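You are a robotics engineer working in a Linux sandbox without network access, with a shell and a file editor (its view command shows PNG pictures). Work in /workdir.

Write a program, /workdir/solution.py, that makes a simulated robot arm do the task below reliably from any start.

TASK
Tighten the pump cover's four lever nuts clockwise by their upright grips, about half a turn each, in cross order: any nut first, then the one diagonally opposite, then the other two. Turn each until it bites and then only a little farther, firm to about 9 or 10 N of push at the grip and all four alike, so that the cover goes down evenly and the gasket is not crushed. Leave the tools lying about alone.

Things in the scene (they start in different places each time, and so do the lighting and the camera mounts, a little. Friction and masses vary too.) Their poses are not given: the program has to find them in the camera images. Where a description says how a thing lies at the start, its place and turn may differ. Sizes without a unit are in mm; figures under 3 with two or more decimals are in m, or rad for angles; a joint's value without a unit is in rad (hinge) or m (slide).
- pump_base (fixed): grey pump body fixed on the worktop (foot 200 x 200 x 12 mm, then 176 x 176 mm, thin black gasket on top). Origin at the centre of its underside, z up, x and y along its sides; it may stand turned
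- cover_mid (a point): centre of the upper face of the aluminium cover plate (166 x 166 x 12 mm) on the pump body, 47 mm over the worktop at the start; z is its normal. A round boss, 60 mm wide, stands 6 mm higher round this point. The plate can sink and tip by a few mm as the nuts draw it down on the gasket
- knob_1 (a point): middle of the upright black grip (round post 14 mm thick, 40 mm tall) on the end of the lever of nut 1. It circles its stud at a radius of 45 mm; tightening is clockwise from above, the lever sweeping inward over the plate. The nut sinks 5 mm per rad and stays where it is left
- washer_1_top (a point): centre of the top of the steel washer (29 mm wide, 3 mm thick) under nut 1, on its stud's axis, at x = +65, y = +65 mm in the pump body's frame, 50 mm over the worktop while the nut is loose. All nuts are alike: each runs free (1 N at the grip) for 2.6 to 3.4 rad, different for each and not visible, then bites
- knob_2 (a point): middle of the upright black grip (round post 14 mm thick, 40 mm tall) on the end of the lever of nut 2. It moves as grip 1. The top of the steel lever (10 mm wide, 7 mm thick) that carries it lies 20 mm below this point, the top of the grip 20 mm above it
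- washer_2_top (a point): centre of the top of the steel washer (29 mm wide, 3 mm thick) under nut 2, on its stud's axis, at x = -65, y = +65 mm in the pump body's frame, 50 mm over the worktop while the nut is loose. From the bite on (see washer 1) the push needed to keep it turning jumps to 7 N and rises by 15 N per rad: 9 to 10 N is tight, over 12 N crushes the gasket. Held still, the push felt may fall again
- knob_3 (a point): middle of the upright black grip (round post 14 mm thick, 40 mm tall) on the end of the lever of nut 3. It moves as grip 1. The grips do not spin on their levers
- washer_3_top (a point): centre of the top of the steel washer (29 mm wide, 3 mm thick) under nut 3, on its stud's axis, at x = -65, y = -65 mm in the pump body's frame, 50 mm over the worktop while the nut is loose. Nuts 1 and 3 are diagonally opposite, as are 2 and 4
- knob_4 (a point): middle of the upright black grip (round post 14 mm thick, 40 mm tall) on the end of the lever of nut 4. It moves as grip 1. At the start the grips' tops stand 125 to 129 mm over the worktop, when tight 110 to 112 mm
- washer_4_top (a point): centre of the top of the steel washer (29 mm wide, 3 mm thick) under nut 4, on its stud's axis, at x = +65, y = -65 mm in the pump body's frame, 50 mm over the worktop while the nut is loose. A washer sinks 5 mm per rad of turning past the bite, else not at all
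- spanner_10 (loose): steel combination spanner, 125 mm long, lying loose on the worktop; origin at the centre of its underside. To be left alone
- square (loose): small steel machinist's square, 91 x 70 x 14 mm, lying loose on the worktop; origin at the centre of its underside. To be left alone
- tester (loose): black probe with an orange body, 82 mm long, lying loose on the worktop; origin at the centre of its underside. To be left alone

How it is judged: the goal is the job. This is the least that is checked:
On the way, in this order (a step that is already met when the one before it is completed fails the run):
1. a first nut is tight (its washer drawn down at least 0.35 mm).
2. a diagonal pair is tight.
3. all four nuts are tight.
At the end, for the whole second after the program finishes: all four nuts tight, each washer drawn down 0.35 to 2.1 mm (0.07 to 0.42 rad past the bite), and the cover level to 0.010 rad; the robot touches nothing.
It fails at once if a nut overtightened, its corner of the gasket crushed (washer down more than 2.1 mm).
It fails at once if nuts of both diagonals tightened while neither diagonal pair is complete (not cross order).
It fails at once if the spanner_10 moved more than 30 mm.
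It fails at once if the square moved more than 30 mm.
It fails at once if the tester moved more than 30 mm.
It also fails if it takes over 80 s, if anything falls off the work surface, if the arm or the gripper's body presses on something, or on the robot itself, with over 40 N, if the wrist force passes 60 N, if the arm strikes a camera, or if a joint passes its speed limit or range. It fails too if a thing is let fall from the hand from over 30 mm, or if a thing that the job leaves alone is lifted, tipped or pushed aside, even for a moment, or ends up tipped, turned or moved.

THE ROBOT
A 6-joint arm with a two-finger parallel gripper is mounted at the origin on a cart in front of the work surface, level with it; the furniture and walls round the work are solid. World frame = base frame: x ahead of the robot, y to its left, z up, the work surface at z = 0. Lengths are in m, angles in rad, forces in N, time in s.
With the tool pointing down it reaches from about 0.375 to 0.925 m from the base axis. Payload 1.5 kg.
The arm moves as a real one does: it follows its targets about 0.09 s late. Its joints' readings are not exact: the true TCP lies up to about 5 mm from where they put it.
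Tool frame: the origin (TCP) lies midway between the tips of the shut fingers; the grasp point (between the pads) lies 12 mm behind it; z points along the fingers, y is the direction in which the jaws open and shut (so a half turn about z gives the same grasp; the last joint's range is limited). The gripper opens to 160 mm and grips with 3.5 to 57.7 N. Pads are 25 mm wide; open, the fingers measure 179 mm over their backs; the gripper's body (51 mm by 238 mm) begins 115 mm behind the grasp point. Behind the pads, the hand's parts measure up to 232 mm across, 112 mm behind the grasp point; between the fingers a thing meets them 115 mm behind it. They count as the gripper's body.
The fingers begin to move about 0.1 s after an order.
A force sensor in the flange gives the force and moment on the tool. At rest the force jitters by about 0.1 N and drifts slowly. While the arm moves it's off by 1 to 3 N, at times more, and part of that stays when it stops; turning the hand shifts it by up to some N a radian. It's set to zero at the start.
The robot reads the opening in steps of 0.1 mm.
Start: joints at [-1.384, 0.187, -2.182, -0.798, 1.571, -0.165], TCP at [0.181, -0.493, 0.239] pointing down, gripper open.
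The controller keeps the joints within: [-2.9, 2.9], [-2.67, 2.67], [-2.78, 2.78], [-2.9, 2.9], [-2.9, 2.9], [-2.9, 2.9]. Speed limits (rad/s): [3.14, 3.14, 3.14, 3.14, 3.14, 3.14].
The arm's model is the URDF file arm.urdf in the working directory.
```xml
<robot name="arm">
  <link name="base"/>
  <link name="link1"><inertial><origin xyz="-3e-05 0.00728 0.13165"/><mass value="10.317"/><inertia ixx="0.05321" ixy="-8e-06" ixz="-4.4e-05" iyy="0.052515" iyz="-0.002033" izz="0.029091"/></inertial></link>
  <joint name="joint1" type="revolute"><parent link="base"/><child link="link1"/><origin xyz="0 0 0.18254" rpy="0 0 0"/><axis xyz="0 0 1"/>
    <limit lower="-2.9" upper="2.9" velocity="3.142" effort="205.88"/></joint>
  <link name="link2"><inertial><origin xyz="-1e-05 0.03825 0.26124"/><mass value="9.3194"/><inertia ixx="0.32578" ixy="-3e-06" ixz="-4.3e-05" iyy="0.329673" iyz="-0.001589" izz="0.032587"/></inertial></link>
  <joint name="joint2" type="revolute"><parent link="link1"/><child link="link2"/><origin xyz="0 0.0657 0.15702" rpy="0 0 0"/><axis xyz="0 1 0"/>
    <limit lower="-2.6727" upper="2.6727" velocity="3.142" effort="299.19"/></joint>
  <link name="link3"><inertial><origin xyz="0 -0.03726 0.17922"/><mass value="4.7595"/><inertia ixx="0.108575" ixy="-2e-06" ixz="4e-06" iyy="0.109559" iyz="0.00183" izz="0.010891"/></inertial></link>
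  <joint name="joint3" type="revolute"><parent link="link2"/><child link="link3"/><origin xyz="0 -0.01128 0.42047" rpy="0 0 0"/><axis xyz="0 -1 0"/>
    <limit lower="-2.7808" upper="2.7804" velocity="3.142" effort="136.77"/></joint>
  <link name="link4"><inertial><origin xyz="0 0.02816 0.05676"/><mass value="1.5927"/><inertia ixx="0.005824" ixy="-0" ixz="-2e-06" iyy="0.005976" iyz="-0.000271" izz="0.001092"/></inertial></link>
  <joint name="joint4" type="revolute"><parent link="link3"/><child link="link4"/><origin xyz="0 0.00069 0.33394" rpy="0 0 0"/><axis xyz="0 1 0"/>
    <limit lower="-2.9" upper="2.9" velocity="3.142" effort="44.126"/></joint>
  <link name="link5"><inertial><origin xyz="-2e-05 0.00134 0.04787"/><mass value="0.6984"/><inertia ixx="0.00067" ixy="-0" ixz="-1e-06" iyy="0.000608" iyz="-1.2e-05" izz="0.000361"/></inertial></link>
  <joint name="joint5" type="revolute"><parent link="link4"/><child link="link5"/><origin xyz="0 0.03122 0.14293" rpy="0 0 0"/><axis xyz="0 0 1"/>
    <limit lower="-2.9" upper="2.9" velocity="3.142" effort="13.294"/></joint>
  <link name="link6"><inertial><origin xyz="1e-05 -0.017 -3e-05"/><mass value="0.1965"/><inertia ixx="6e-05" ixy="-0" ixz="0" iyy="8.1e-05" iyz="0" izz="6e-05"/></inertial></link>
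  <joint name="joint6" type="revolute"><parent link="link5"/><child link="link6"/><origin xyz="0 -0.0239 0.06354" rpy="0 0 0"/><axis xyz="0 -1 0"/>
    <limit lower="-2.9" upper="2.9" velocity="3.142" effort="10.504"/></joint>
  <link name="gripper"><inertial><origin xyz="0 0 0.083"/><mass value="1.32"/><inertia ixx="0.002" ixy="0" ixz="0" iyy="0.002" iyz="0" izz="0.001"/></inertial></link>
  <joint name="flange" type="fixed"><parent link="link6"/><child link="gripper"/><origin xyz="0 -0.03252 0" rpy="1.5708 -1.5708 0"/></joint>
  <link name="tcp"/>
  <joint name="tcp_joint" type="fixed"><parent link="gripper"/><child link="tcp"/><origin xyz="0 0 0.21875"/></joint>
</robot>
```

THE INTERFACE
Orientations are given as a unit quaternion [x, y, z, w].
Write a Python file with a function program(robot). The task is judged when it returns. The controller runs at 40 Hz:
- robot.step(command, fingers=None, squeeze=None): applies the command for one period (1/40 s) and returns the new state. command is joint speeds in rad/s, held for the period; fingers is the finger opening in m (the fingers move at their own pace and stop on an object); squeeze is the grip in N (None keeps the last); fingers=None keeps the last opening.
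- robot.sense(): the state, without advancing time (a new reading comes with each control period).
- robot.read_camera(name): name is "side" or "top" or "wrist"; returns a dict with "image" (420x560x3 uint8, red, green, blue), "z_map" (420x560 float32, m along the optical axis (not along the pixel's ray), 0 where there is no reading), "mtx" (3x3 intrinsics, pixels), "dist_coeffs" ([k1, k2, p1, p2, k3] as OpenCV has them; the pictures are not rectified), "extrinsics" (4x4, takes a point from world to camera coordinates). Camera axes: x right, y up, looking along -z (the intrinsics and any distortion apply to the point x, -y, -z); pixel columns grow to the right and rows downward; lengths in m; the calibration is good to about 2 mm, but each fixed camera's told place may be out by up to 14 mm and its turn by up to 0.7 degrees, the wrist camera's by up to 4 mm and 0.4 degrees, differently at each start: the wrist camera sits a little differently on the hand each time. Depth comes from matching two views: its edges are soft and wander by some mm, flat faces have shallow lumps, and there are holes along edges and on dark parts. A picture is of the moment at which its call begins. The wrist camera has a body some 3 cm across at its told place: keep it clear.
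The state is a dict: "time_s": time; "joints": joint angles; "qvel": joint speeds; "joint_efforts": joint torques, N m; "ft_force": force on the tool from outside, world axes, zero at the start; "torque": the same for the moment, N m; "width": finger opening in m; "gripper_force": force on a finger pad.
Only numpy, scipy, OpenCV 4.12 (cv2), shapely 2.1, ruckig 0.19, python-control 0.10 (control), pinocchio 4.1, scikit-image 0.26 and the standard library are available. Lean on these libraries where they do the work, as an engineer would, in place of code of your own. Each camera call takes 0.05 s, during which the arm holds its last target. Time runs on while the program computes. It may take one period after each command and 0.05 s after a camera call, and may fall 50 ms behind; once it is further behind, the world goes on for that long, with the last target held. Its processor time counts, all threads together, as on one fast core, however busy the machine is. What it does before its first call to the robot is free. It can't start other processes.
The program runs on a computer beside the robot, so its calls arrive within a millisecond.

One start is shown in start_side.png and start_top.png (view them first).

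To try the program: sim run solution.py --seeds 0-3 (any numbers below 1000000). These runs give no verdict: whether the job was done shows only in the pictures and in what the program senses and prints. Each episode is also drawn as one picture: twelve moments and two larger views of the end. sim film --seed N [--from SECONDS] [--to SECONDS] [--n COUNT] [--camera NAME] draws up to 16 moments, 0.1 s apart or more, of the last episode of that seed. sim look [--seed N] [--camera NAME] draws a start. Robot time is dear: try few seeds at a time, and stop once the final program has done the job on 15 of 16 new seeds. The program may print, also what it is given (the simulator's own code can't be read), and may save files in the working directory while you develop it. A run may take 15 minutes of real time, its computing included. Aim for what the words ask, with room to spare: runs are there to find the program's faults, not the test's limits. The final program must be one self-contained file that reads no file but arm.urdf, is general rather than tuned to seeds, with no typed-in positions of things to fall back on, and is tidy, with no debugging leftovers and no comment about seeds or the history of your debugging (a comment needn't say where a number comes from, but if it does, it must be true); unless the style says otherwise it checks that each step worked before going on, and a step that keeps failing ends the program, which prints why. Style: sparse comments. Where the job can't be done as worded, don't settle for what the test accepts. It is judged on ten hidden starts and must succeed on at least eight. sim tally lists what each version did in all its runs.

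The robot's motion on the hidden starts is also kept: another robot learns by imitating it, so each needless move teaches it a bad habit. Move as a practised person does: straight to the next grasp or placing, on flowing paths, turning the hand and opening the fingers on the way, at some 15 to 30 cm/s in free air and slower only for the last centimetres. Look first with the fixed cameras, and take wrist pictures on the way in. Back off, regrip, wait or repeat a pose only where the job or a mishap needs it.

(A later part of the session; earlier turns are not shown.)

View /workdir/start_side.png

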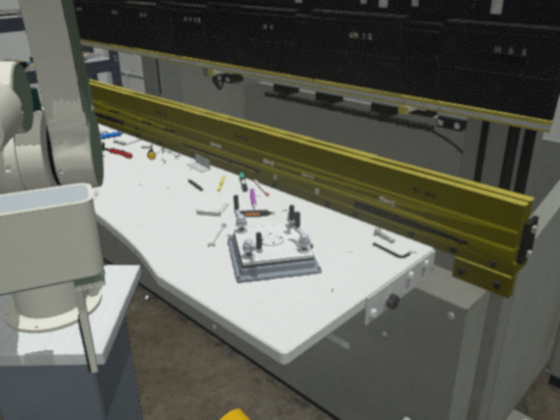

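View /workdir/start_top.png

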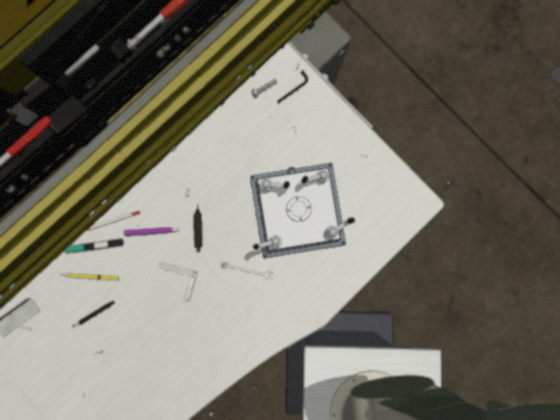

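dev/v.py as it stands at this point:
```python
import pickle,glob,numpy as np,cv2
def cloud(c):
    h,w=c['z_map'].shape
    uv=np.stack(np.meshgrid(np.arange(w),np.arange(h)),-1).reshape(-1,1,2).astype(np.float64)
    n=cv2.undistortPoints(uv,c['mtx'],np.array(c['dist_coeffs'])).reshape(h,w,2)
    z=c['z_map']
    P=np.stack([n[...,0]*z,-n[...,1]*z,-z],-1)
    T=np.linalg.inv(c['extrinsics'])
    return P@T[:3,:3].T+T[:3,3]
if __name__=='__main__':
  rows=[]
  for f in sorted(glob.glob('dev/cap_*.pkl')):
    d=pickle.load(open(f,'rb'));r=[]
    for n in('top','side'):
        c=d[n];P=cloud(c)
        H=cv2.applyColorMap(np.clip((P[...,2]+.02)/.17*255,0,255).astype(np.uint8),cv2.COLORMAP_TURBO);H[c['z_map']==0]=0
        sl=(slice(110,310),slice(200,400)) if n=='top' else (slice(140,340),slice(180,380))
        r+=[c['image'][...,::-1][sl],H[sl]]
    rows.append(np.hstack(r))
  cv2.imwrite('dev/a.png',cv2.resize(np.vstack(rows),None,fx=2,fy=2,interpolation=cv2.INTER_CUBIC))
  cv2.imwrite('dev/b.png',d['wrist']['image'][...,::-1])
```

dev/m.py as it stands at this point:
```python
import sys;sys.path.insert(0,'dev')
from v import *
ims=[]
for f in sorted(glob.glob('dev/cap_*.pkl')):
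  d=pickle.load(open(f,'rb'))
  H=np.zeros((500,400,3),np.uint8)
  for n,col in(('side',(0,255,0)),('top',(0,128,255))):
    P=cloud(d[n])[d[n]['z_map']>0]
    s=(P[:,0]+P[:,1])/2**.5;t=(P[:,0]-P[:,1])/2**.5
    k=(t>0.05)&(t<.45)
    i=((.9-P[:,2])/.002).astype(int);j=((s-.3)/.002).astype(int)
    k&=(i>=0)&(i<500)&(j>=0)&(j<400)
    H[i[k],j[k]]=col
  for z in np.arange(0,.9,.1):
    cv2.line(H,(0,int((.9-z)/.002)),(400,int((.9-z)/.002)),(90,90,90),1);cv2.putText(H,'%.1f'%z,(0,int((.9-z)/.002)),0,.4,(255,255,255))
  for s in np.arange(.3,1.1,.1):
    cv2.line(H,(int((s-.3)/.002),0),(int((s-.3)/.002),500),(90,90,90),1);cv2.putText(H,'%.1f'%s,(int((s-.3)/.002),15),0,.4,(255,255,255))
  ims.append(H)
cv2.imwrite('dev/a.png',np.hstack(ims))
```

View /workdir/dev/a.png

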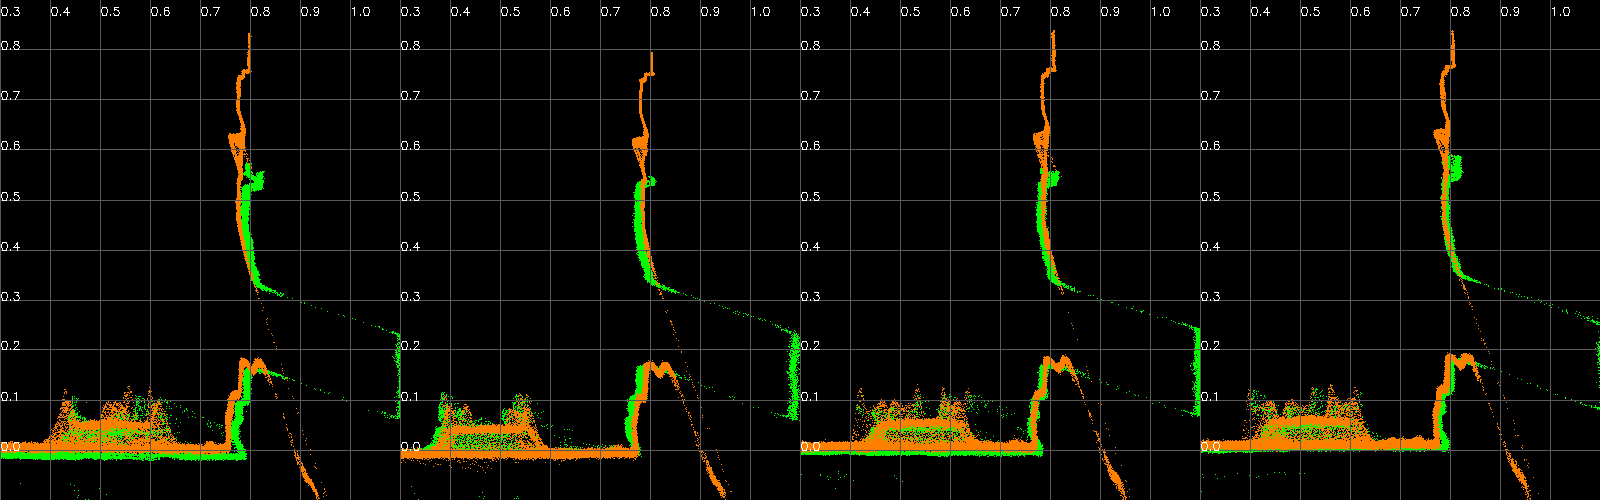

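```bash
cd /workdir; cat > dev/top.py <<'E'
import numpy as np, cv2
def cloud(shot, stride=1):
    z = shot["z_map"][::stride, ::stride]
    v, u = np.mgrid[0:420:stride, 0:560:stride]
    K=shot["mtx"];k1=shot["dist_coeffs"][0]
    x=(u-K[0,2])/K[0,0];y=(v-K[1,2])/K[1,1]
    r2=x*x+y*y;s=1/(1+k1*r2);s=1/(1+k1*r2*s*s)
    T = np.linalg.inv(shot["extrinsics"])
    return np.stack([x*s*z,-y*s*z,-z],-1)@T[:3,:3].T+T[:3,3], z>0
def coarse(shot):
    P,ok=cloud(shot)
    r=np.hypot(P[...,0],P[...,1]);ok&=(r>.3)&(r<.95)
    F=P[ok&(abs(P[...,2])<.035)][::15];A=np.c_[F[:,:2],np.ones(len(F))];k=np.ones(len(F),bool)
    for t in(.012,.006,.004):
        c=np.linalg.lstsq(A[k],F[k,2],rcond=None)[0];k=abs(A@c-F[:,2])<t
    h=P[...,2]-P[...,:2]@c[:2]-c[2]
    m=cv2.morphologyEx((ok&(h>.03)&(h<.14)).astype(np.uint8),cv2.MORPH_CLOSE,np.ones((3,3)))
    m=cv2.morphologyEx(m,cv2.MORPH_OPEN,cv2.getStructuringElement(cv2.MORPH_ELLIPSE,(15,15)))
    n,L=cv2.connectedComponents(m);best=None
    for i in range(1,n):
        (cx,cy),(a,b),ang=cv2.minAreaRect(P[(L==i)&ok][:,:2].astype(np.float32))
        e=abs(a-.175)+abs(b-.175)
        if best is None or e<best[0]:best=(e,np.array([cx,cy]),np.radians(ang),a,b)
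    e,c,yaw,a,b=best
    H=P[ok&(h>.068)&(h<.14)][:,:2];out=[]
    for i in range(4):
        s=c+.0919*np.array([np.cos(yaw+np.pi/4+i*np.pi/2),np.sin(yaw+np.pi/4+i*np.pi/2)])
        d=H-s;r=np.hypot(*d.T);d=d[(r>.026)&(r<.056)].mean(0)
        out.append((s,np.arctan2(d[1],d[0])))
    return c,yaw,out,(a,b)
if __name__=='__main__':
    import glob,pickle,time
    for f in sorted(glob.glob('dev/cap_*.pkl')):
        d=pickle.load(open(f,'rb'));t=time.time();r=coarse(d['top']);print(r[0],r[1],[(s.round(3),round(a,2)) for s,a in r[2]],r[3],time.time()-t)
E
python dev/top.py
cat dev/top.py | sed '/^if __name__/,$d' > dev/cap2.py; cat >> dev/cap2.py <<'E'
import pinocchio as pin, pickle
M=pin.buildModelFromUrdf('arm.urdf');D=M.createData();F=M.getFrameId('tcp')
def fk(q):
    pin.framesForwardKinematics(M,D,q);return D.oMf[F].homogeneous.copy()
def ik(p,yaw,q):
    c,s=np.cos(yaw),np.sin(yaw);R=np.array([[c,s,0],[s,-c,0],[0,0,-1]]);q=q.copy()
    for _ in range(4):
        J=pin.computeFrameJacobian(M,D,q,F,pin.LOCAL_WORLD_ALIGNED);T=fk(q)
        q+=np.linalg.solve(J,np.r_[p-T[:3,3],pin.log3(R@T[:3,:3].T)])
    return q
def program(robot):
    top=robot.read_camera('top');w0=robot.read_camera('wrist');c,yaw,nuts,_=coarse(top)
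    st=robot.sense();q=st['joints'].copy();log=[];shots=[(w0,st)]
    cur=np.r_[fk(q)[:3,3],q[0]-q[5]]
    def move(goal,T,fing=None,sq=None):
        nonlocal q,cur,st
        pol=lambda p:np.array([np.hypot(p[0],p[1]),np.arctan2(p[1],p[0]),p[2],p[3]])
        a,b=pol(cur),pol(goal);n=int(T*40)
        for i in range(1,n+1):
            u=i/n;u=u*u*(3-2*u);x=a+(b-a)*u
            go(np.array([x[0]*np.cos(x[1]),x[0]*np.sin(x[1]),x[2],x[3]]),fing,sq)
    def go(x,fing=None,sq=None,tag=None):
        nonlocal q,cur,st
        qn=ik(x[:3],x[3],q);st=robot.step((qn-q)*40,fing,sq);q=qn;cur=x;log.append((x,q,st,tag))
    def shot():
        for _ in range(8):go(cur)
        shots.append((robot.read_camera('wrist'),st))
    s,a=min(nuts,key=lambda n:n[0][0]+n[0][1]);g=s+.045*np.array([np.cos(a),np.sin(a)])
    q1=np.arctan2(g[1],g[0]);y=a+np.pi*np.round((q1+1.9-a)/np.pi);y=min(y,q1+2.75)
    move(np.r_[g+[0,-.12],.22,y-.5],3.2,.034);shot()
    move(np.r_[g,.19,y],1);shot()
    move(np.r_[g,.145,y],.6);shot()
    move(np.r_[g,.145,y-1.6],1.2);shot()
    move(np.r_[g,.145,y-3.14],1.2,.016);shot()
    pickle.dump((top,shots,log),open('dev/w_%d.pkl'%int(abs(top['extrinsics'][0,3])*1e6),'wb'))
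E
sim run dev/cap2.py --seeds 0-2; ls dev pics
```

```text
[0.57274109 0.17304653] 0.13981048110416852 [(array([0.628, 0.246]), np.float64(-1.18)), (array([0.499, 0.228]), np.float64(1.44)), (array([0.517, 0.1  ]), np.float64(-0.99)), (array([0.646, 0.118]), np.float64(1.88))] (0.187613382935524, 0.176123708486557) 0.2806539535522461
[0.4320277 0.2466886] 0.5749527106353786 [(array([0.451, 0.337]), np.float64(-1.12)), (array([0.342, 0.266]), np.float64(2.4)), (array([0.413, 0.157]), np.float64(-1.08)), (array([0.522, 0.227]), np.float64(1.74))] (0.17606417834758759, 0.177676260471344) 0.050130605697631836
[0.54965538 0.22172892] 0.9645042688207653 [(array([0.533, 0.312]), np.float64(1.27)), (array([0.459, 0.205]), np.float64(-2.46)), (array([0.566, 0.131]), np.float64(1.01)), (array([0.64 , 0.238]), np.float64(-1.64))] (0.1783144176006317, 0.18728239834308624) 0.03153491020202637
[0.5310393  0.21343437] 1.105096670665738 [(array([0.502, 0.301]), np.float64(0.88)), (array([0.444, 0.185]), np.float64(-2.3)), (array([0.56 , 0.126]), np.float64(0.86)), (array([0.618, 0.242]), np.float64(-2.17))] (0.1797996163368225, 0.18093319237232208) 0.030563831329345703
seed 0: ran (10.09 s, 0.24 s of it while the program computed)
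  peaks (forces smoothed over 0.04 s; joint_speed as a share of its limit): {'wrist_N': 1.53, 'joint_speed': 0.63}
seed 1: ran (10.08 s, 0.23 s of it while the program computed)
  peaks (forces smoothed over 0.04 s; joint_speed as a share of its limit): {'wrist_N': 1.21, 'joint_speed': 0.63}
seed 2: ran (9.85 s)
  peaks (forces smoothed over 0.04 s; joint_speed as a share of its limit): {'wrist_N': 1.52, 'joint_speed': 0.63}
seed 0 drawn, picture: /workdir/pics/film_7_0.png
seed 1 drawn, picture: /workdir/pics/film_7_1.png
seed 2 drawn, picture: /workdir/pics/film_7_2.png
3 run
dev:
a.png
b.png
cap.py
cap2.py
cap_234240.pkl
cap_249269.pkl
cap_249601.pkl
cap_252874.pkl
m.py
top.py
v.py
w_249269.pkl
w_249601.pkl
w_252874.pkl

pics:
film_7_0.png
film_7_1.png
film_7_2.png
```

```bash
cd /workdir; cat > dev/m.py <<'E'
import sys;sys.path.insert(0,'dev')
from v import *
rows=[]
for f in sorted(glob.glob('dev/w_*.pkl'))[:2]:
  top,shots,log=pickle.load(open(f,'rb'))
  a=[];b=[]
  for c,st in [shots[1],shots[3],shots[5]]:
    P=cloud(c)
    H=cv2.applyColorMap(np.clip((P[...,2]+.02)/.17*255,0,255).astype(np.uint8),cv2.COLORMAP_TURBO);H[c['z_map']==0]=0
    a.append(c['image'][...,::-1]);b.append(H)
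  rows+=[np.hstack(a),np.hstack(b)]
cv2.imwrite('dev/a.png',np.vstack(rows))
import matplotlib;matplotlib.use('Agg');import matplotlib.pyplot as plt
fig,ax=plt.subplots(4,1,figsize=(14,12));t=[l[2]['time_s'] for l in log]
ax[0].plot(t,[l[2]['ft_force'] for l in log]);ax[1].plot(t,[l[2]['joints']-l[1] for l in log]);ax[1].set_ylim(-.02,.02);ax[2].plot(t,[l[2]['width'] for l in log]);ax[3].plot(t,[l[2]['torque'] for l in log])
plt.savefig('dev/b.png')
E
python dev/m.py
```

View /workdir/dev/a.png

View /workdir/dev/b.png

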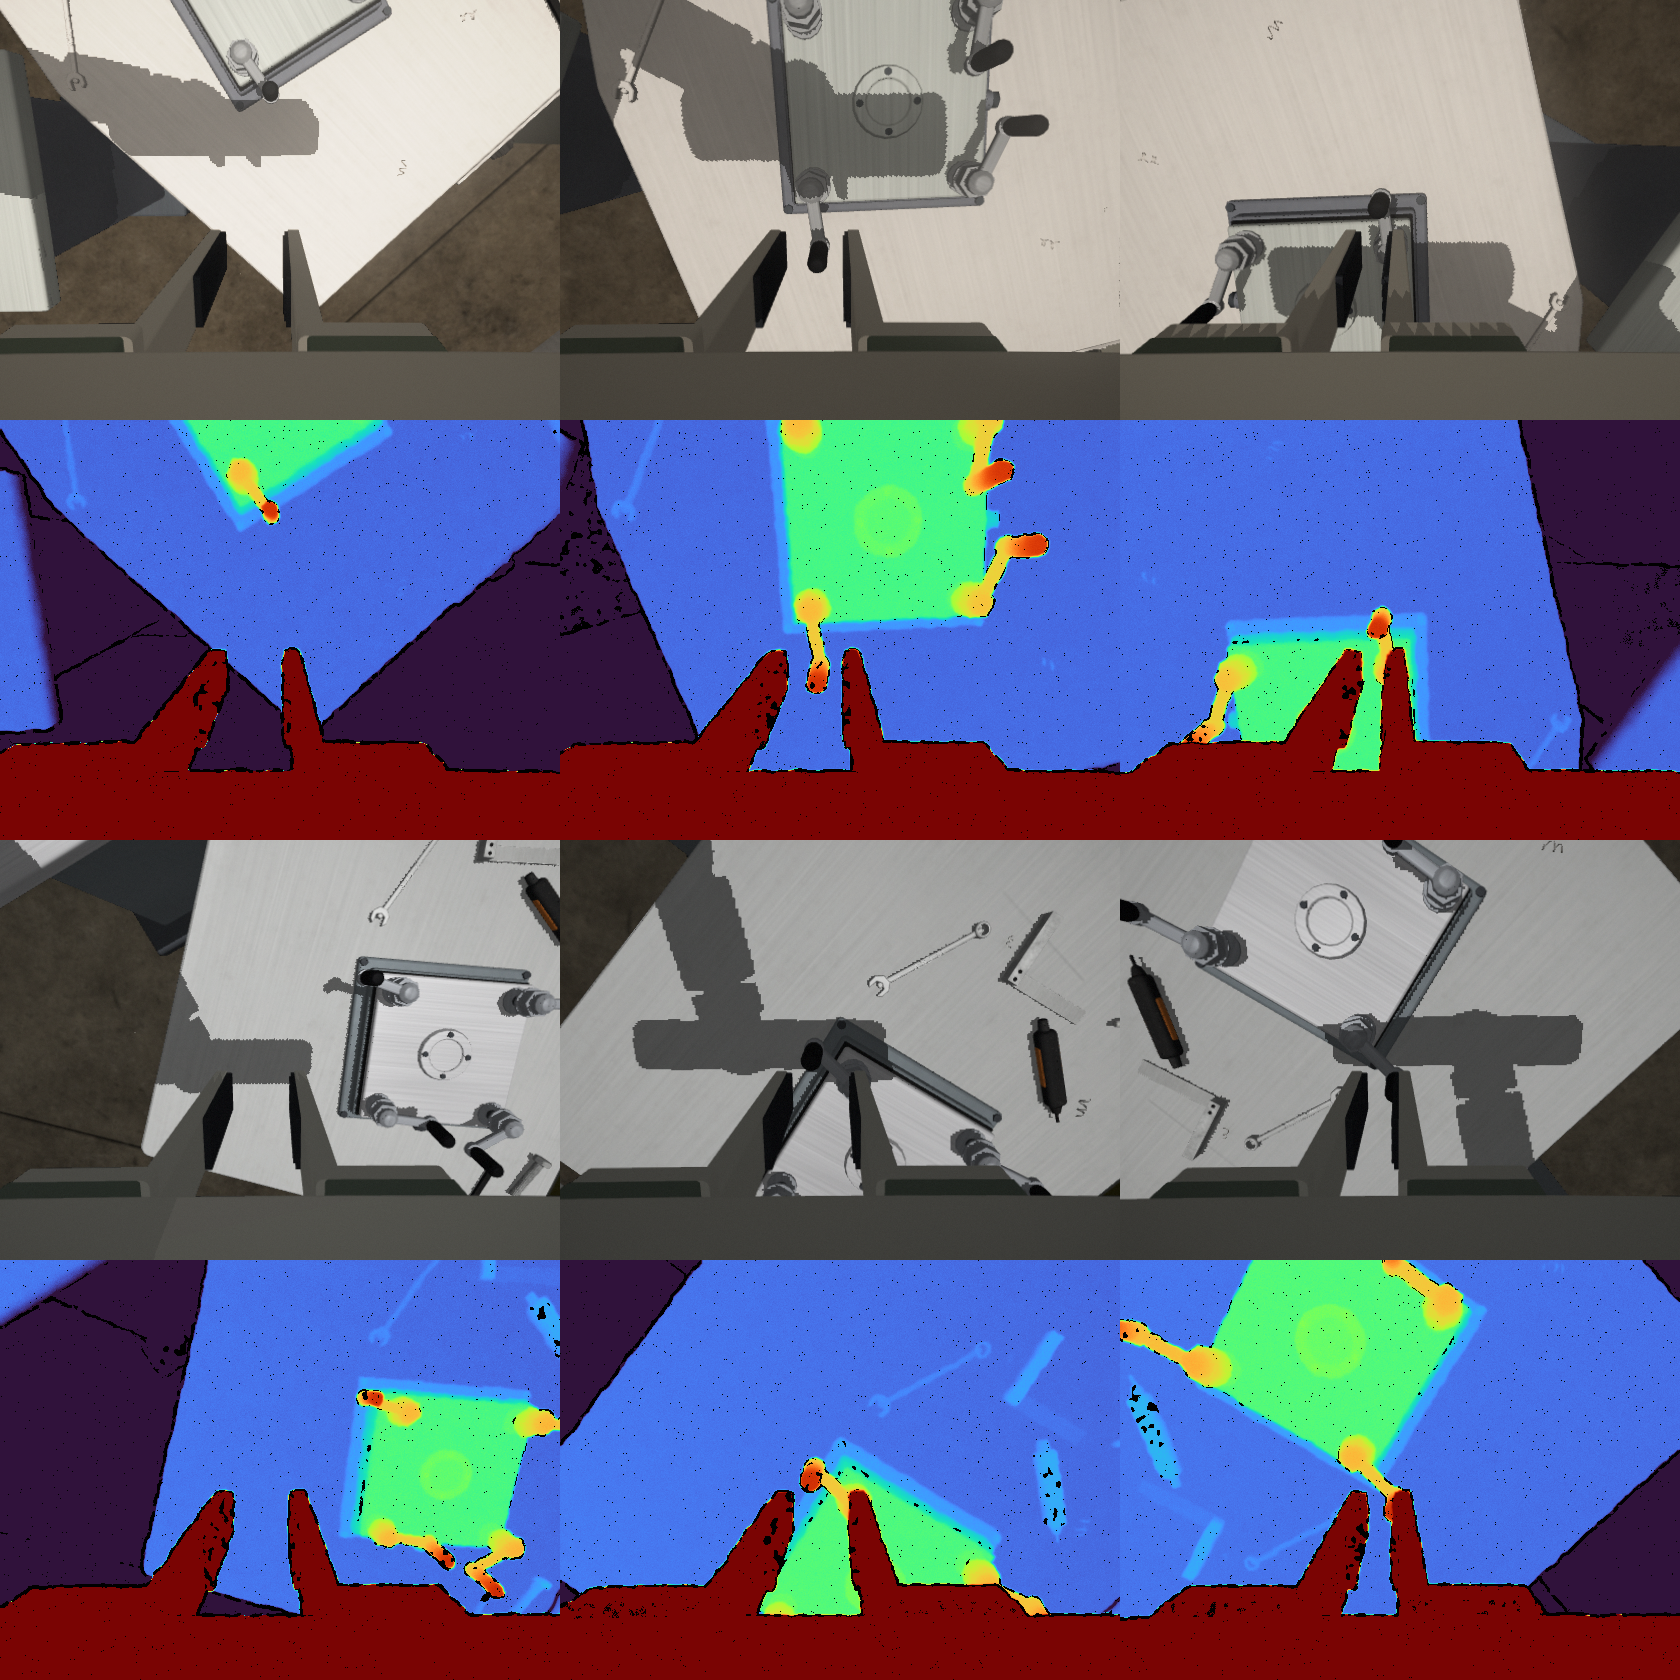

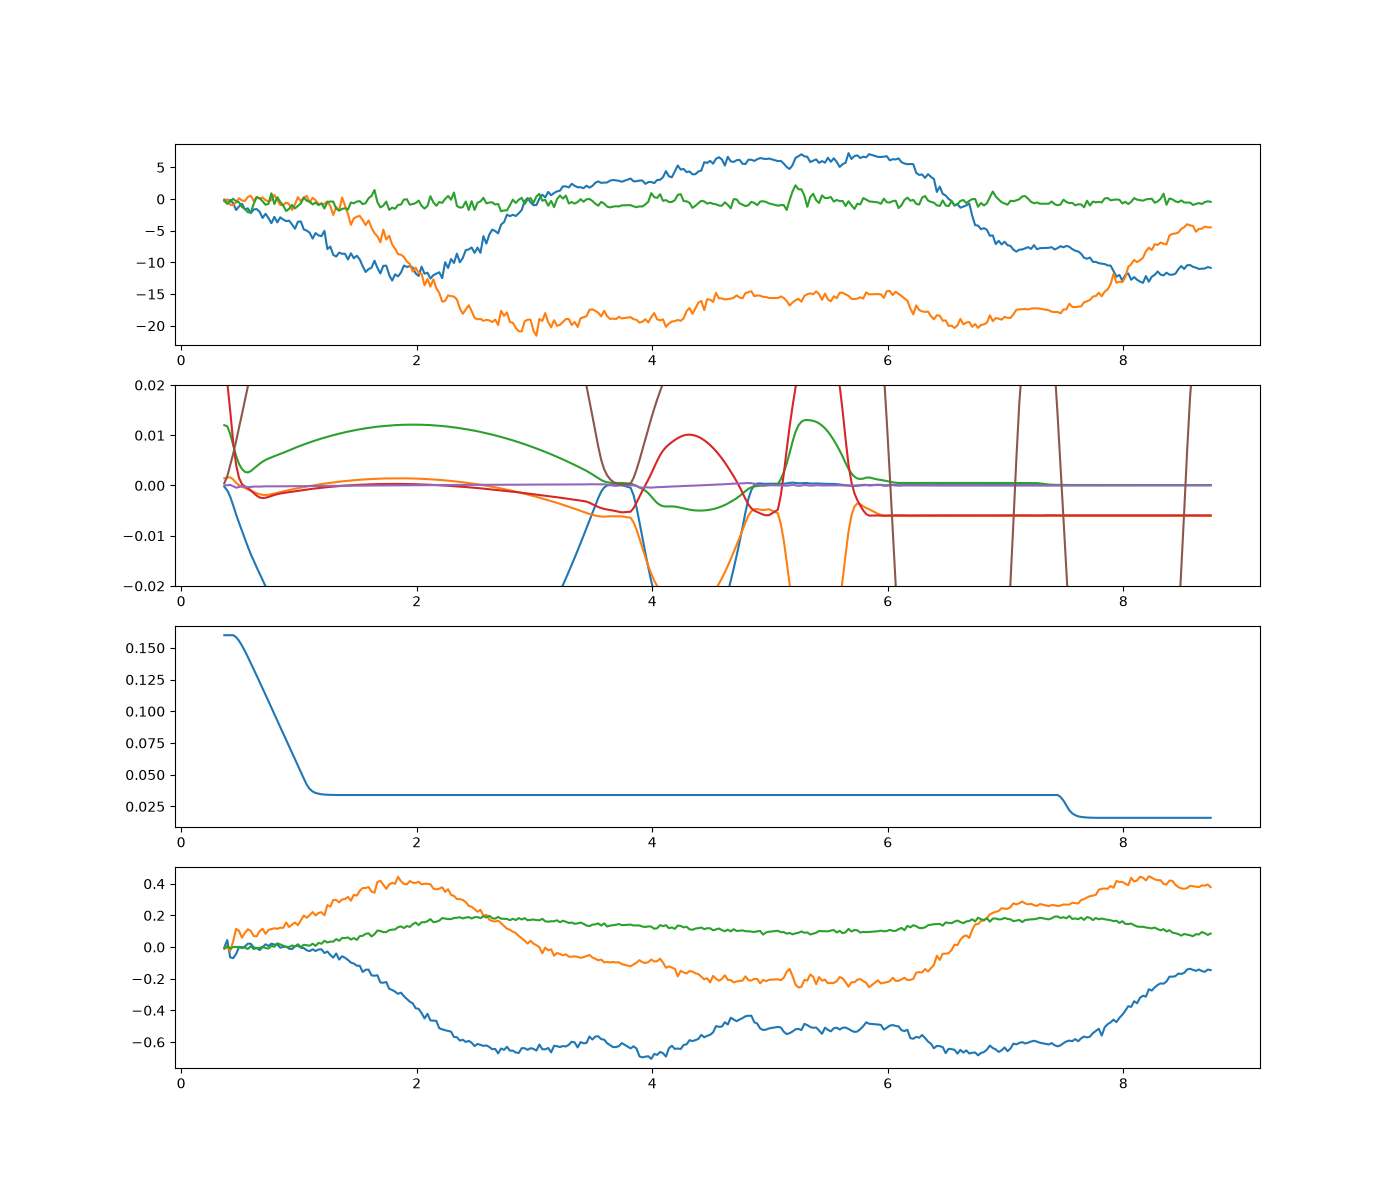

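```bash
cd /workdir; cat > dev/m.py <<'E'
import sys;sys.path.insert(0,'dev')
from v import *
from cap2 import fk,coarse
import matplotlib;matplotlib.use('Agg');import matplotlib.pyplot as plt
fig,ax=plt.subplots(3,5,figsize=(22,13))
for i,f in enumerate(sorted(glob.glob('dev/w_*.pkl'))):
  top,shots,log=pickle.load(open(f,'rb'))
  c,st=shots[3];P=cloud(c)[c['z_map']>0];T=fk(st['joints']);Q=(P-T[:3,3])@T[:3,:3]*1000
  k=(Q[:,2]>-70)&(Q[:,2]<8)&(abs(Q[:,1])<50)&(abs(Q[:,0])<40)
  ax[i,0].scatter(Q[k,1],Q[k,0],c=Q[k,2],s=3);ax[i,1].scatter(Q[k,2],Q[k,0],c=Q[k,1],s=3)
  cc,yaw,nuts,_=coarse(top);s,a=min(nuts,key=lambda n:n[0][0]+n[0][1])
  c,st=shots[4];P=cloud(c)[c['z_map']>0]
  k=(np.hypot(*(P[:,:2]-s).T)<.075)&(P[:,2]<.137)&(P[:,2]>.04)
  R=(P[k,:2]-s)@np.array([[np.cos(a),-np.sin(a)],[np.sin(a),np.cos(a)]])*1000
  ax[i,2].scatter(R[:,0],R[:,1],c=P[k,2],s=4,cmap='turbo');ax[i,3].scatter(R[:,0],P[k,2]*1000,c=R[:,1],s=3)
  for a_ in ax[i,:4]:a_.set_aspect('equal');a_.grid()
  yaw=np.array([l[2]['joints'][0]-l[2]['joints'][5] for l in log]);F=np.array([l[2]['ft_force'][0]+1j*l[2]['ft_force'][1] for l in log])
  A=np.c_[np.exp(1j*yaw),np.ones(len(yaw))];w=np.linalg.lstsq(A,F,rcond=None)[0];print(w,abs(w));r=(F-A@w)*np.exp(-1j*yaw)
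  ax[i,4].plot(r.real);ax[i,4].plot(r.imag);ax[i,4].plot(yaw)
  qc=np.array([l[1] for l in log]);qm=np.array([l[2]['joints'] for l in log])
  A=np.stack([qc[20-j:125-j,5] for j in range(8)],1);print(np.round((qc[60:64,5]-qm[60:64,5])/(qc[60:64,5]-qc[59:63,5])/40,3),(qm-qc)[-1])
plt.tight_layout();plt.savefig('dev/b.png',dpi=85)
E
python dev/m.py
```

View /workdir/dev/b.png

```text
[ 6.28194662+1.78945756j -4.04293361+5.83980757j] [6.53184597 7.10272234]
[0.086 0.086 0.086 0.086] [ 1.17591424e-05 -6.09312681e-03  7.98575376e-05 -5.96565096e-03
  5.55954705e-05 -8.74489481e-04]
[-8.58413582+5.05530585j -2.33061149-9.89795377j] [ 9.96210344 10.16863996]
[0.086 0.086 0.086 0.086] [ 6.49193464e-05 -6.06782869e-03  8.53691022e-05 -5.94602813e-03
  3.54287739e-05  3.80530967e-02]
[ 1.91547295+1.51097981j -2.25787156+0.61648032j] [2.43969191 2.34051959]
[0.086 0.086 0.086 0.086] [-7.24088471e-06 -6.16842776e-03  1.44963445e-04 -5.92557469e-03
  4.33774031e-05 -8.72536589e-04]
```

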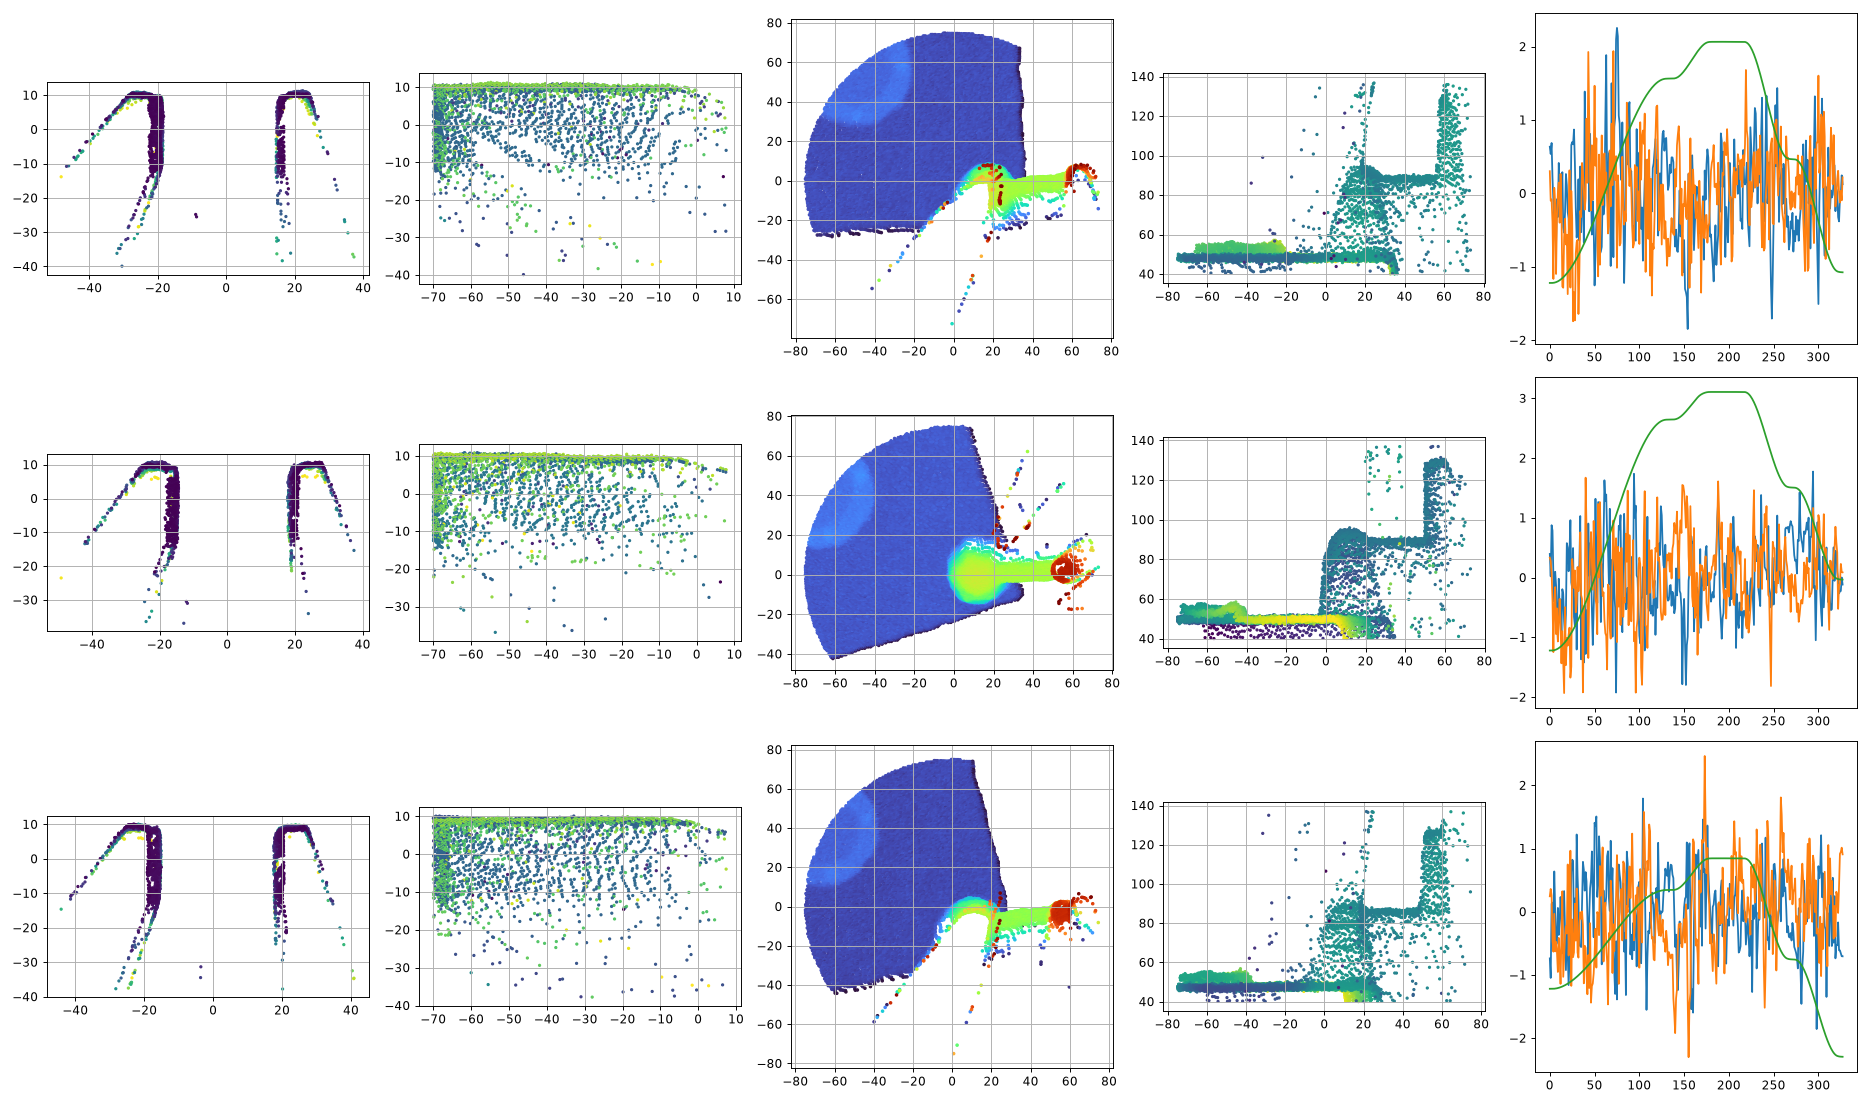

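```bash
cd /workdir; cat > solution.py <<'E'
"""Tighten the pump cover's four lever nuts in cross order.

The top camera finds the pump and wrist pictures refine it on the way in. Each grip is
cranked round its stud between the pads, the hand turning with the lever, until the
force sensor feels the bite and then the wanted push.
"""
from dataclasses import dataclass, field

import cv2
import numpy as np
import pinocchio as pin
from ruckig import InputParameter, OutputParameter, Ruckig, Trajectory
from scipy.optimize import least_squares

DT = 1 / 40
LAG = 0.086
WRIST_LIMIT = 2.82

CORNERS = 0.065 * np.array([1 + 1j, -1 + 1j, -1 - 1j, 1 - 1j])
PLATE_TOP = 0.047
GRIP_TOP = 0.127
GRIP_WIDTH = 0.014
LEVER = 0.045
PITCH = 0.005
FREE_RUN = (2.6, 3.4)
FREE_PUSH, BITE_PUSH, TIGHT_PUSH = 1.0, 7.0, 9.5
PUSH_PER_RAD = 15.0

OPEN = 0.034
PLAY = 0.0006
GRASP_DEPTH = 0.025
TRAVEL_HEIGHT = 0.170
FINGER_FACE = 0.010


class Failure(Exception):
    pass


def flat(points):
    """Places on the worktop are complex numbers x + iy throughout."""
    return points[..., 0] + 1j * points[..., 1]


def cis(angle):
    return np.exp(1j * angle)


def ease(u):
    u = np.clip(u, 0, 1)
    return u**3 * (10 - 15 * u + 6 * u * u)


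@dataclass
class Pump:
    centre: complex
    yaw: float
    levers: np.ndarray
    tops: np.ndarray = field(default_factory=lambda: np.full(4, GRIP_TOP))
    plate: float = PLATE_TOP

    def stud(self, nut):
        return self.centre + CORNERS[nut] * cis(self.yaw)

    def grip(self, nut):
        return self.stud(nut) + LEVER * cis(self.levers[nut])

    def distance(self, xy, z):
        """Signed distance of points from the cover plate, nuts, levers and grips."""
        local = (xy - self.centre) * cis(-self.yaw)
        nut = np.where(local.imag > 0, np.where(local.real > 0, 0, 1), np.where(local.real > 0, 3, 2))
        p = (local - CORNERS[nut]) * cis(self.yaw - self.levers)[nut]
        up = z - self.tops[nut]

        def block(out, over, rounding):
            out, over = out + rounding, over + rounding
            return (np.hypot(np.maximum(out, 0), np.maximum(over, 0))
                    + np.minimum(np.maximum(out, over), 0) - rounding)

        plate = z - self.plate - 0.003 * (1 - np.tanh((abs(local) - 0.030) / 0.003))
        hub = block(abs(p) - 0.012, up + 0.034, 0.009)
        lever = block(np.maximum(abs(p.imag) - 0.005, abs(p.real - LEVER / 2) - LEVER / 2),
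                      abs(up + 0.0435) - 0.0035, 0.001)
        grip = block(abs(p - LEVER) - GRIP_WIDTH / 2, abs(up + 0.020) - 0.020, 0.003)
        return np.minimum(np.minimum(plate, hub), np.minimum(lever, grip))


def point_cloud(shot, stride):
    depth = shot["z_map"][::stride, ::stride]
    rows, cols = np.mgrid[0:shot["z_map"].shape[0]:stride, 0:shot["z_map"].shape[1]:stride]
    pixels = np.stack([cols, rows], -1).reshape(-1, 1, 2).astype(np.float32)
    rays = cv2.undistortPoints(pixels, shot["mtx"], np.asarray(shot["dist_coeffs"])).reshape(*depth.shape, 2)
    pose = np.linalg.inv(shot["extrinsics"])
    points = np.stack([rays[..., 0] * depth, -rays[..., 1] * depth, -depth], -1)
    return points @ pose[:3, :3].T + pose[:3, 3], depth > 0


def find_pump(shot):
    """The pump as the top camera sees it, or None."""
    points, valid = point_cloud(shot, 1)
    xy = flat(points)
    valid &= (abs(xy) > 0.25) & (abs(xy) < 1.0)
    table = points[valid & (abs(points[..., 2]) < 0.035)][::20]
    design = np.c_[table[:, :2], np.ones(len(table))]
    keep = np.ones(len(table), bool)
    for tolerance in (0.012, 0.006, 0.004):
        plane = np.linalg.lstsq(design[keep], table[keep, 2], rcond=None)[0]
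        keep = abs(design @ plane - table[:, 2]) < tolerance
    height = points[..., 2] - points[..., :2] @ plane[:2] - plane[2]

    mask = (valid & (height > 0.03) & (height < 0.14)).astype(np.uint8)
    mask = cv2.morphologyEx(mask, cv2.MORPH_CLOSE, np.ones((3, 3)))
    mask = cv2.morphologyEx(mask, cv2.MORPH_OPEN, cv2.getStructuringElement(cv2.MORPH_ELLIPSE, (19, 19)))
    count, labels = cv2.connectedComponents(mask)
    boxes = [cv2.minAreaRect(points[(labels == i) & valid][:, :2].astype(np.float32)) for i in range(1, count)]
    boxes = [box for box in boxes if 0.15 < min(box[1]) and max(box[1]) < 0.21]
    if not boxes:
        return None
    middle, _, degrees = min(boxes, key=lambda box: abs(box[1][0] - box[1][1]))
    pump = Pump(complex(*middle), np.radians(degrees), np.zeros(4))

    raised = xy[valid & (height > 0.066) & (height < 0.14) & (abs(xy - pump.centre) < 0.17)]
    for _ in range(4):
        hubs = [raised[abs(raised - pump.stud(nut)) < 0.018] for nut in range(4)]
        if min(map(len, hubs)) < 10:
            return None
        hubs = np.array([hub.mean() for hub in hubs])
        pump.centre = hubs.mean()
        pump.yaw = np.angle(np.vdot(CORNERS, hubs))
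    for nut in range(4):
        spokes = raised - pump.stud(nut)
        spokes = spokes[(abs(spokes) > 0.024) & (abs(spokes) < 0.056)]
        if len(spokes) < 5:
            return None
        pump.levers[nut] = np.angle(spokes.mean())
    return pump


def camera_shift(points, tool, opening):
    """The wrist camera's mounting error in world axes, from where the fingers appear."""
    local = (points - tool[:3, 3]) @ tool[:3, :3]
    local = local[(local[:, 2] > -0.05) & (local[:, 2] < -0.01) & (abs(local[:, 0] - FINGER_FACE) < 0.012)
                  & (abs(local[:, 1]) < opening / 2 + 0.02)]
    faces = []
    for finger in (local[local[:, 1] < 0], local[local[:, 1] > 0]):
        if len(finger) < 20:
            return np.zeros(3)
        face = finger[finger[:, 0] > np.percentile(finger[:, 0], 85) - 0.0015]
        faces.append([np.median(face[:, 0]), np.percentile(face[:, 1], [5, 95]).mean()])
    x, y = np.mean(faces, 0)
    return tool[:3, :3] @ [x - FINGER_FACE, y, 0]


def pump_points(shot, tool, opening, pump):
    points, valid = point_cloud(shot, 2)
    points = points[valid]
    points -= camera_shift(points, tool, opening)
    xy, z = flat(points), points[:, 2]
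    near = (abs(xy - pump.centre) < 0.17) & (z > 0.035) & (z < 0.138)
    return xy[near], z[near]


def thin(indices, count):
    return indices[np.linspace(0, len(indices) - 1, min(count, len(indices))).astype(int)]


def refine_pump(pump, xy, z, search):
    """Fit the pump's shape to wrist camera points, first searching +-search for its place."""
    high = thin(np.flatnonzero(z > 0.068), 700)
    if len(high) < 60:
        return None
    steps = np.arange(-search, search + 1e-6, 0.004)
    shifts = (steps[:, None] + 1j * steps).ravel()
    few = thin(high, 120)
    misfit = np.minimum(abs(pump.distance(xy[few] - shifts[:, None], z[few])), 0.008).mean(1)
    centre = pump.centre + shifts[misfit.argmin()]
    boss = thin(np.flatnonzero((z < 0.068) & (abs(xy - centre) < 0.05)), 300)
    xy, z = xy[np.r_[high, boss]], z[np.r_[high, boss]]

    start = np.r_[centre.real, centre.imag, pump.yaw, pump.levers, pump.tops, pump.plate]
    spread = np.r_[0.004, 0.004, 0.02, np.full(4, 0.1), np.full(5, 0.004)]

    def model(x):
        x = start + x * spread
        return Pump(complex(x[0], x[1]), x[2], x[3:7], x[7:11], x[11])

    fit = least_squares(lambda x: np.r_[model(x).distance(xy, z) / 0.0015, x], np.zeros(len(start)),
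                        loss="cauchy", max_nfev=15, ftol=1e-3)
    return model(fit.x) if np.median(abs(fit.fun[:len(high)])) < 1.5 else None
E
cat > dev/m.py <<'E'
import sys;sys.path[:0]=['dev','.']
import pickle,glob,time
from solution import *
from cap2 import fk
import matplotlib;matplotlib.use('Agg');import matplotlib.pyplot as plt
np.set_printoptions(precision=3,suppress=True,linewidth=200)
fig,ax=plt.subplots(2,3,figsize=(18,12))
for i,f in enumerate(sorted(glob.glob('dev/w_*.pkl'))):
  top,shots,log=pickle.load(open(f,'rb'))
  t=time.process_time();p0=find_pump(top);print(p0,time.process_time()-t)
  for c,st in shots[1:]:
    T=fk(st['joints']);t=time.process_time()
    P,v=point_cloud(c,2);sh=T[:3,:3].T@camera_shift(P[v],T,st['width']);t=time.process_time()
    xy,z=pump_points(c,T,st['width'],p0);t1=time.process_time()-t
    p=refine_pump(p0,xy,z,.032);t=time.process_time()-t
    if p is None: print(None);continue
    print(sh*1e3,'yaw %.2f'%(st['joints'][0]-st['joints'][5]),np.round((p.centre-p0.centre)*1e3,1),round(p.yaw,3),p.levers,p.tops*1e3,round(p.plate*1e3,1),'t %.3f %.3f'%(t1,t),np.median(abs(p.distance(xy,z)[z>.068])).round(4))
    for n in range(4):
        q=(xy-p.stud(n))*cis(-p.levers[n]);k=(abs(q)<.025)&((q.real<0)|(abs(q.imag)>.008))
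        ax[0,i].plot(abs(q[k])*1e3,(z[k]-p.tops[n])*1e3,'.',ms=2)
        k=(abs(q)<.06)&(z>p.tops[n]-.044);ax[1,i].plot(q[k].real*1e3,q[k].imag*1e3,'.',ms=2)
for a in ax.ravel():a.grid();a.set_aspect('equal')
plt.tight_layout();plt.savefig('dev/b.png',dpi=85)
E
OMP_NUM_THREADS=1 python dev/m.py
```

View /workdir/dev/b.png

```text
Pump(centre=np.complex128(0.4306055442086343+0.24505446898732844j), yaw=np.float64(0.5459955061078099), levers=array([-1.118,  2.405, -0.981,  1.672]), tops=array([0.127, 0.127, 0.127, 0.127]), plate=0.047) 0.9602398979999993
[-0.001 -2.037 -0.   ] yaw 1.56 (8.7-21.6j) 0.549 [-1.118  2.405 -0.922  1.672] [127.    127.    127.042 127.   ] 47.7 t 0.020 0.057 0.001
[-0.074 -2.01  -0.   ] yaw 2.07 (12-21.5j) 0.537 [-1.172  2.44  -0.937  1.67 ] [125.642 126.996 127.433 125.17 ] 47.6 t 0.017 0.047 0.0008
[-0.02  -1.869 -0.   ] yaw 2.07 (12.1-21.6j) 0.54 [-1.17   2.405 -0.942  1.664] [126.477 126.398 127.36  125.186] 47.4 t 0.017 0.060 0.0008
[ 0.122 -1.902 -0.   ] yaw 0.47 (8.9-19.6j) 0.541 [-1.177  2.411 -0.949  1.68 ] [125.872 127.65  127.498 125.488] 47.7 t 0.018 0.057 0.0009
[-0.092 -1.995 -0.   ] yaw -1.07 (11.5-16.4j) 0.535 [-1.118  2.405 -0.947  1.682] [127.    127.    128.228 125.581] 48.3 t 0.017 0.054 0.001
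Pump(centre=np.complex128(0.5429282675321717+0.22054563354946094j), yaw=np.float64(0.9756280165844632), levers=array([ 1.102, -2.393,  0.912, -1.476]), tops=array([0.127, 0.127, 0.127, 0.127]), plate=0.047) 0.43982396999999995
[-0.62  1.94  0.  ] yaw 2.65 (-3-4.2j) 0.985 [ 1.092 -2.412  0.916 -1.501] [127.707 127.466 127.925 129.733] 48.5 t 0.019 0.056 0.001
[-0.46   2.057  0.   ] yaw 3.11 (-1.1-2.9j) 0.99 [ 1.067 -2.401  0.927 -1.476] [129.731 128.979 128.631 127.   ] 50.0 t 0.017 0.052 0.001
[-0.659  1.887  0.   ] yaw 3.11 (-2.2-2.3j) 0.98 [ 1.06  -2.365  0.949 -1.476] [129.595 128.978 129.021 127.   ] 49.8 t 0.016 0.049 0.0009
[-0.569  1.801  0.   ] yaw 1.51 (-4.8-3.5j) 0.994 [ 1.075 -2.396  0.94  -1.485] [129.196 128.384 127.806 129.539] 48.9 t 0.016 0.053 0.0009
[-0.39   1.747  0.   ] yaw -0.03 (-6-0.1j) 0.99 [ 1.062 -2.394  0.937 -1.476] [130.81  128.018 127.905 127.   ] 49.8 t 0.019 0.062 0.0011
Pump(centre=np.complex128(0.5264837083650642+0.21183796372089617j), yaw=np.float64(1.0831501468463571), levers=array([ 0.845, -2.188,  0.767, -2.125]), tops=array([0.127, 0.127, 0.127, 0.127]), plate=0.047) 0.3414383620000008
[-1.091  1.43   0.   ] yaw 0.34 (-8.6-5.5j) 1.078 [ 0.912 -2.174  0.756 -2.125] [125.106 124.524 125.59  127.   ] 46.8 t 0.019 0.060 0.001
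[-1.1    1.273  0.   ] yaw 0.84 (-7.5-6.4j) 1.076 [ 0.974 -2.187  0.748 -2.131] [125.798 124.954 126.554 128.742] 47.7 t 0.019 0.051 0.0008
[-1.098  1.313  0.   ] yaw 0.84 (-7.5-6.4j) 1.078 [ 0.845 -2.18   0.764 -2.137] [124.833 125.092 126.315 128.411] 47.6 t 0.019 0.058 0.0008
[-1.091  1.339  0.   ] yaw -0.75 (-7.8-2.8j) 1.077 [ 0.925 -2.182  0.751 -2.127] [125.668 126.187 125.804 127.224] 47.0 t 0.016 0.048 0.0008
[-1.167  1.494  0.   ] yaw -2.29 (-4.4-3.1j) 1.073 [ 0.845 -2.161  0.731 -2.125] [127.    125.975 124.882 127.   ] 47.2 t 0.018 0.051 0.001
```

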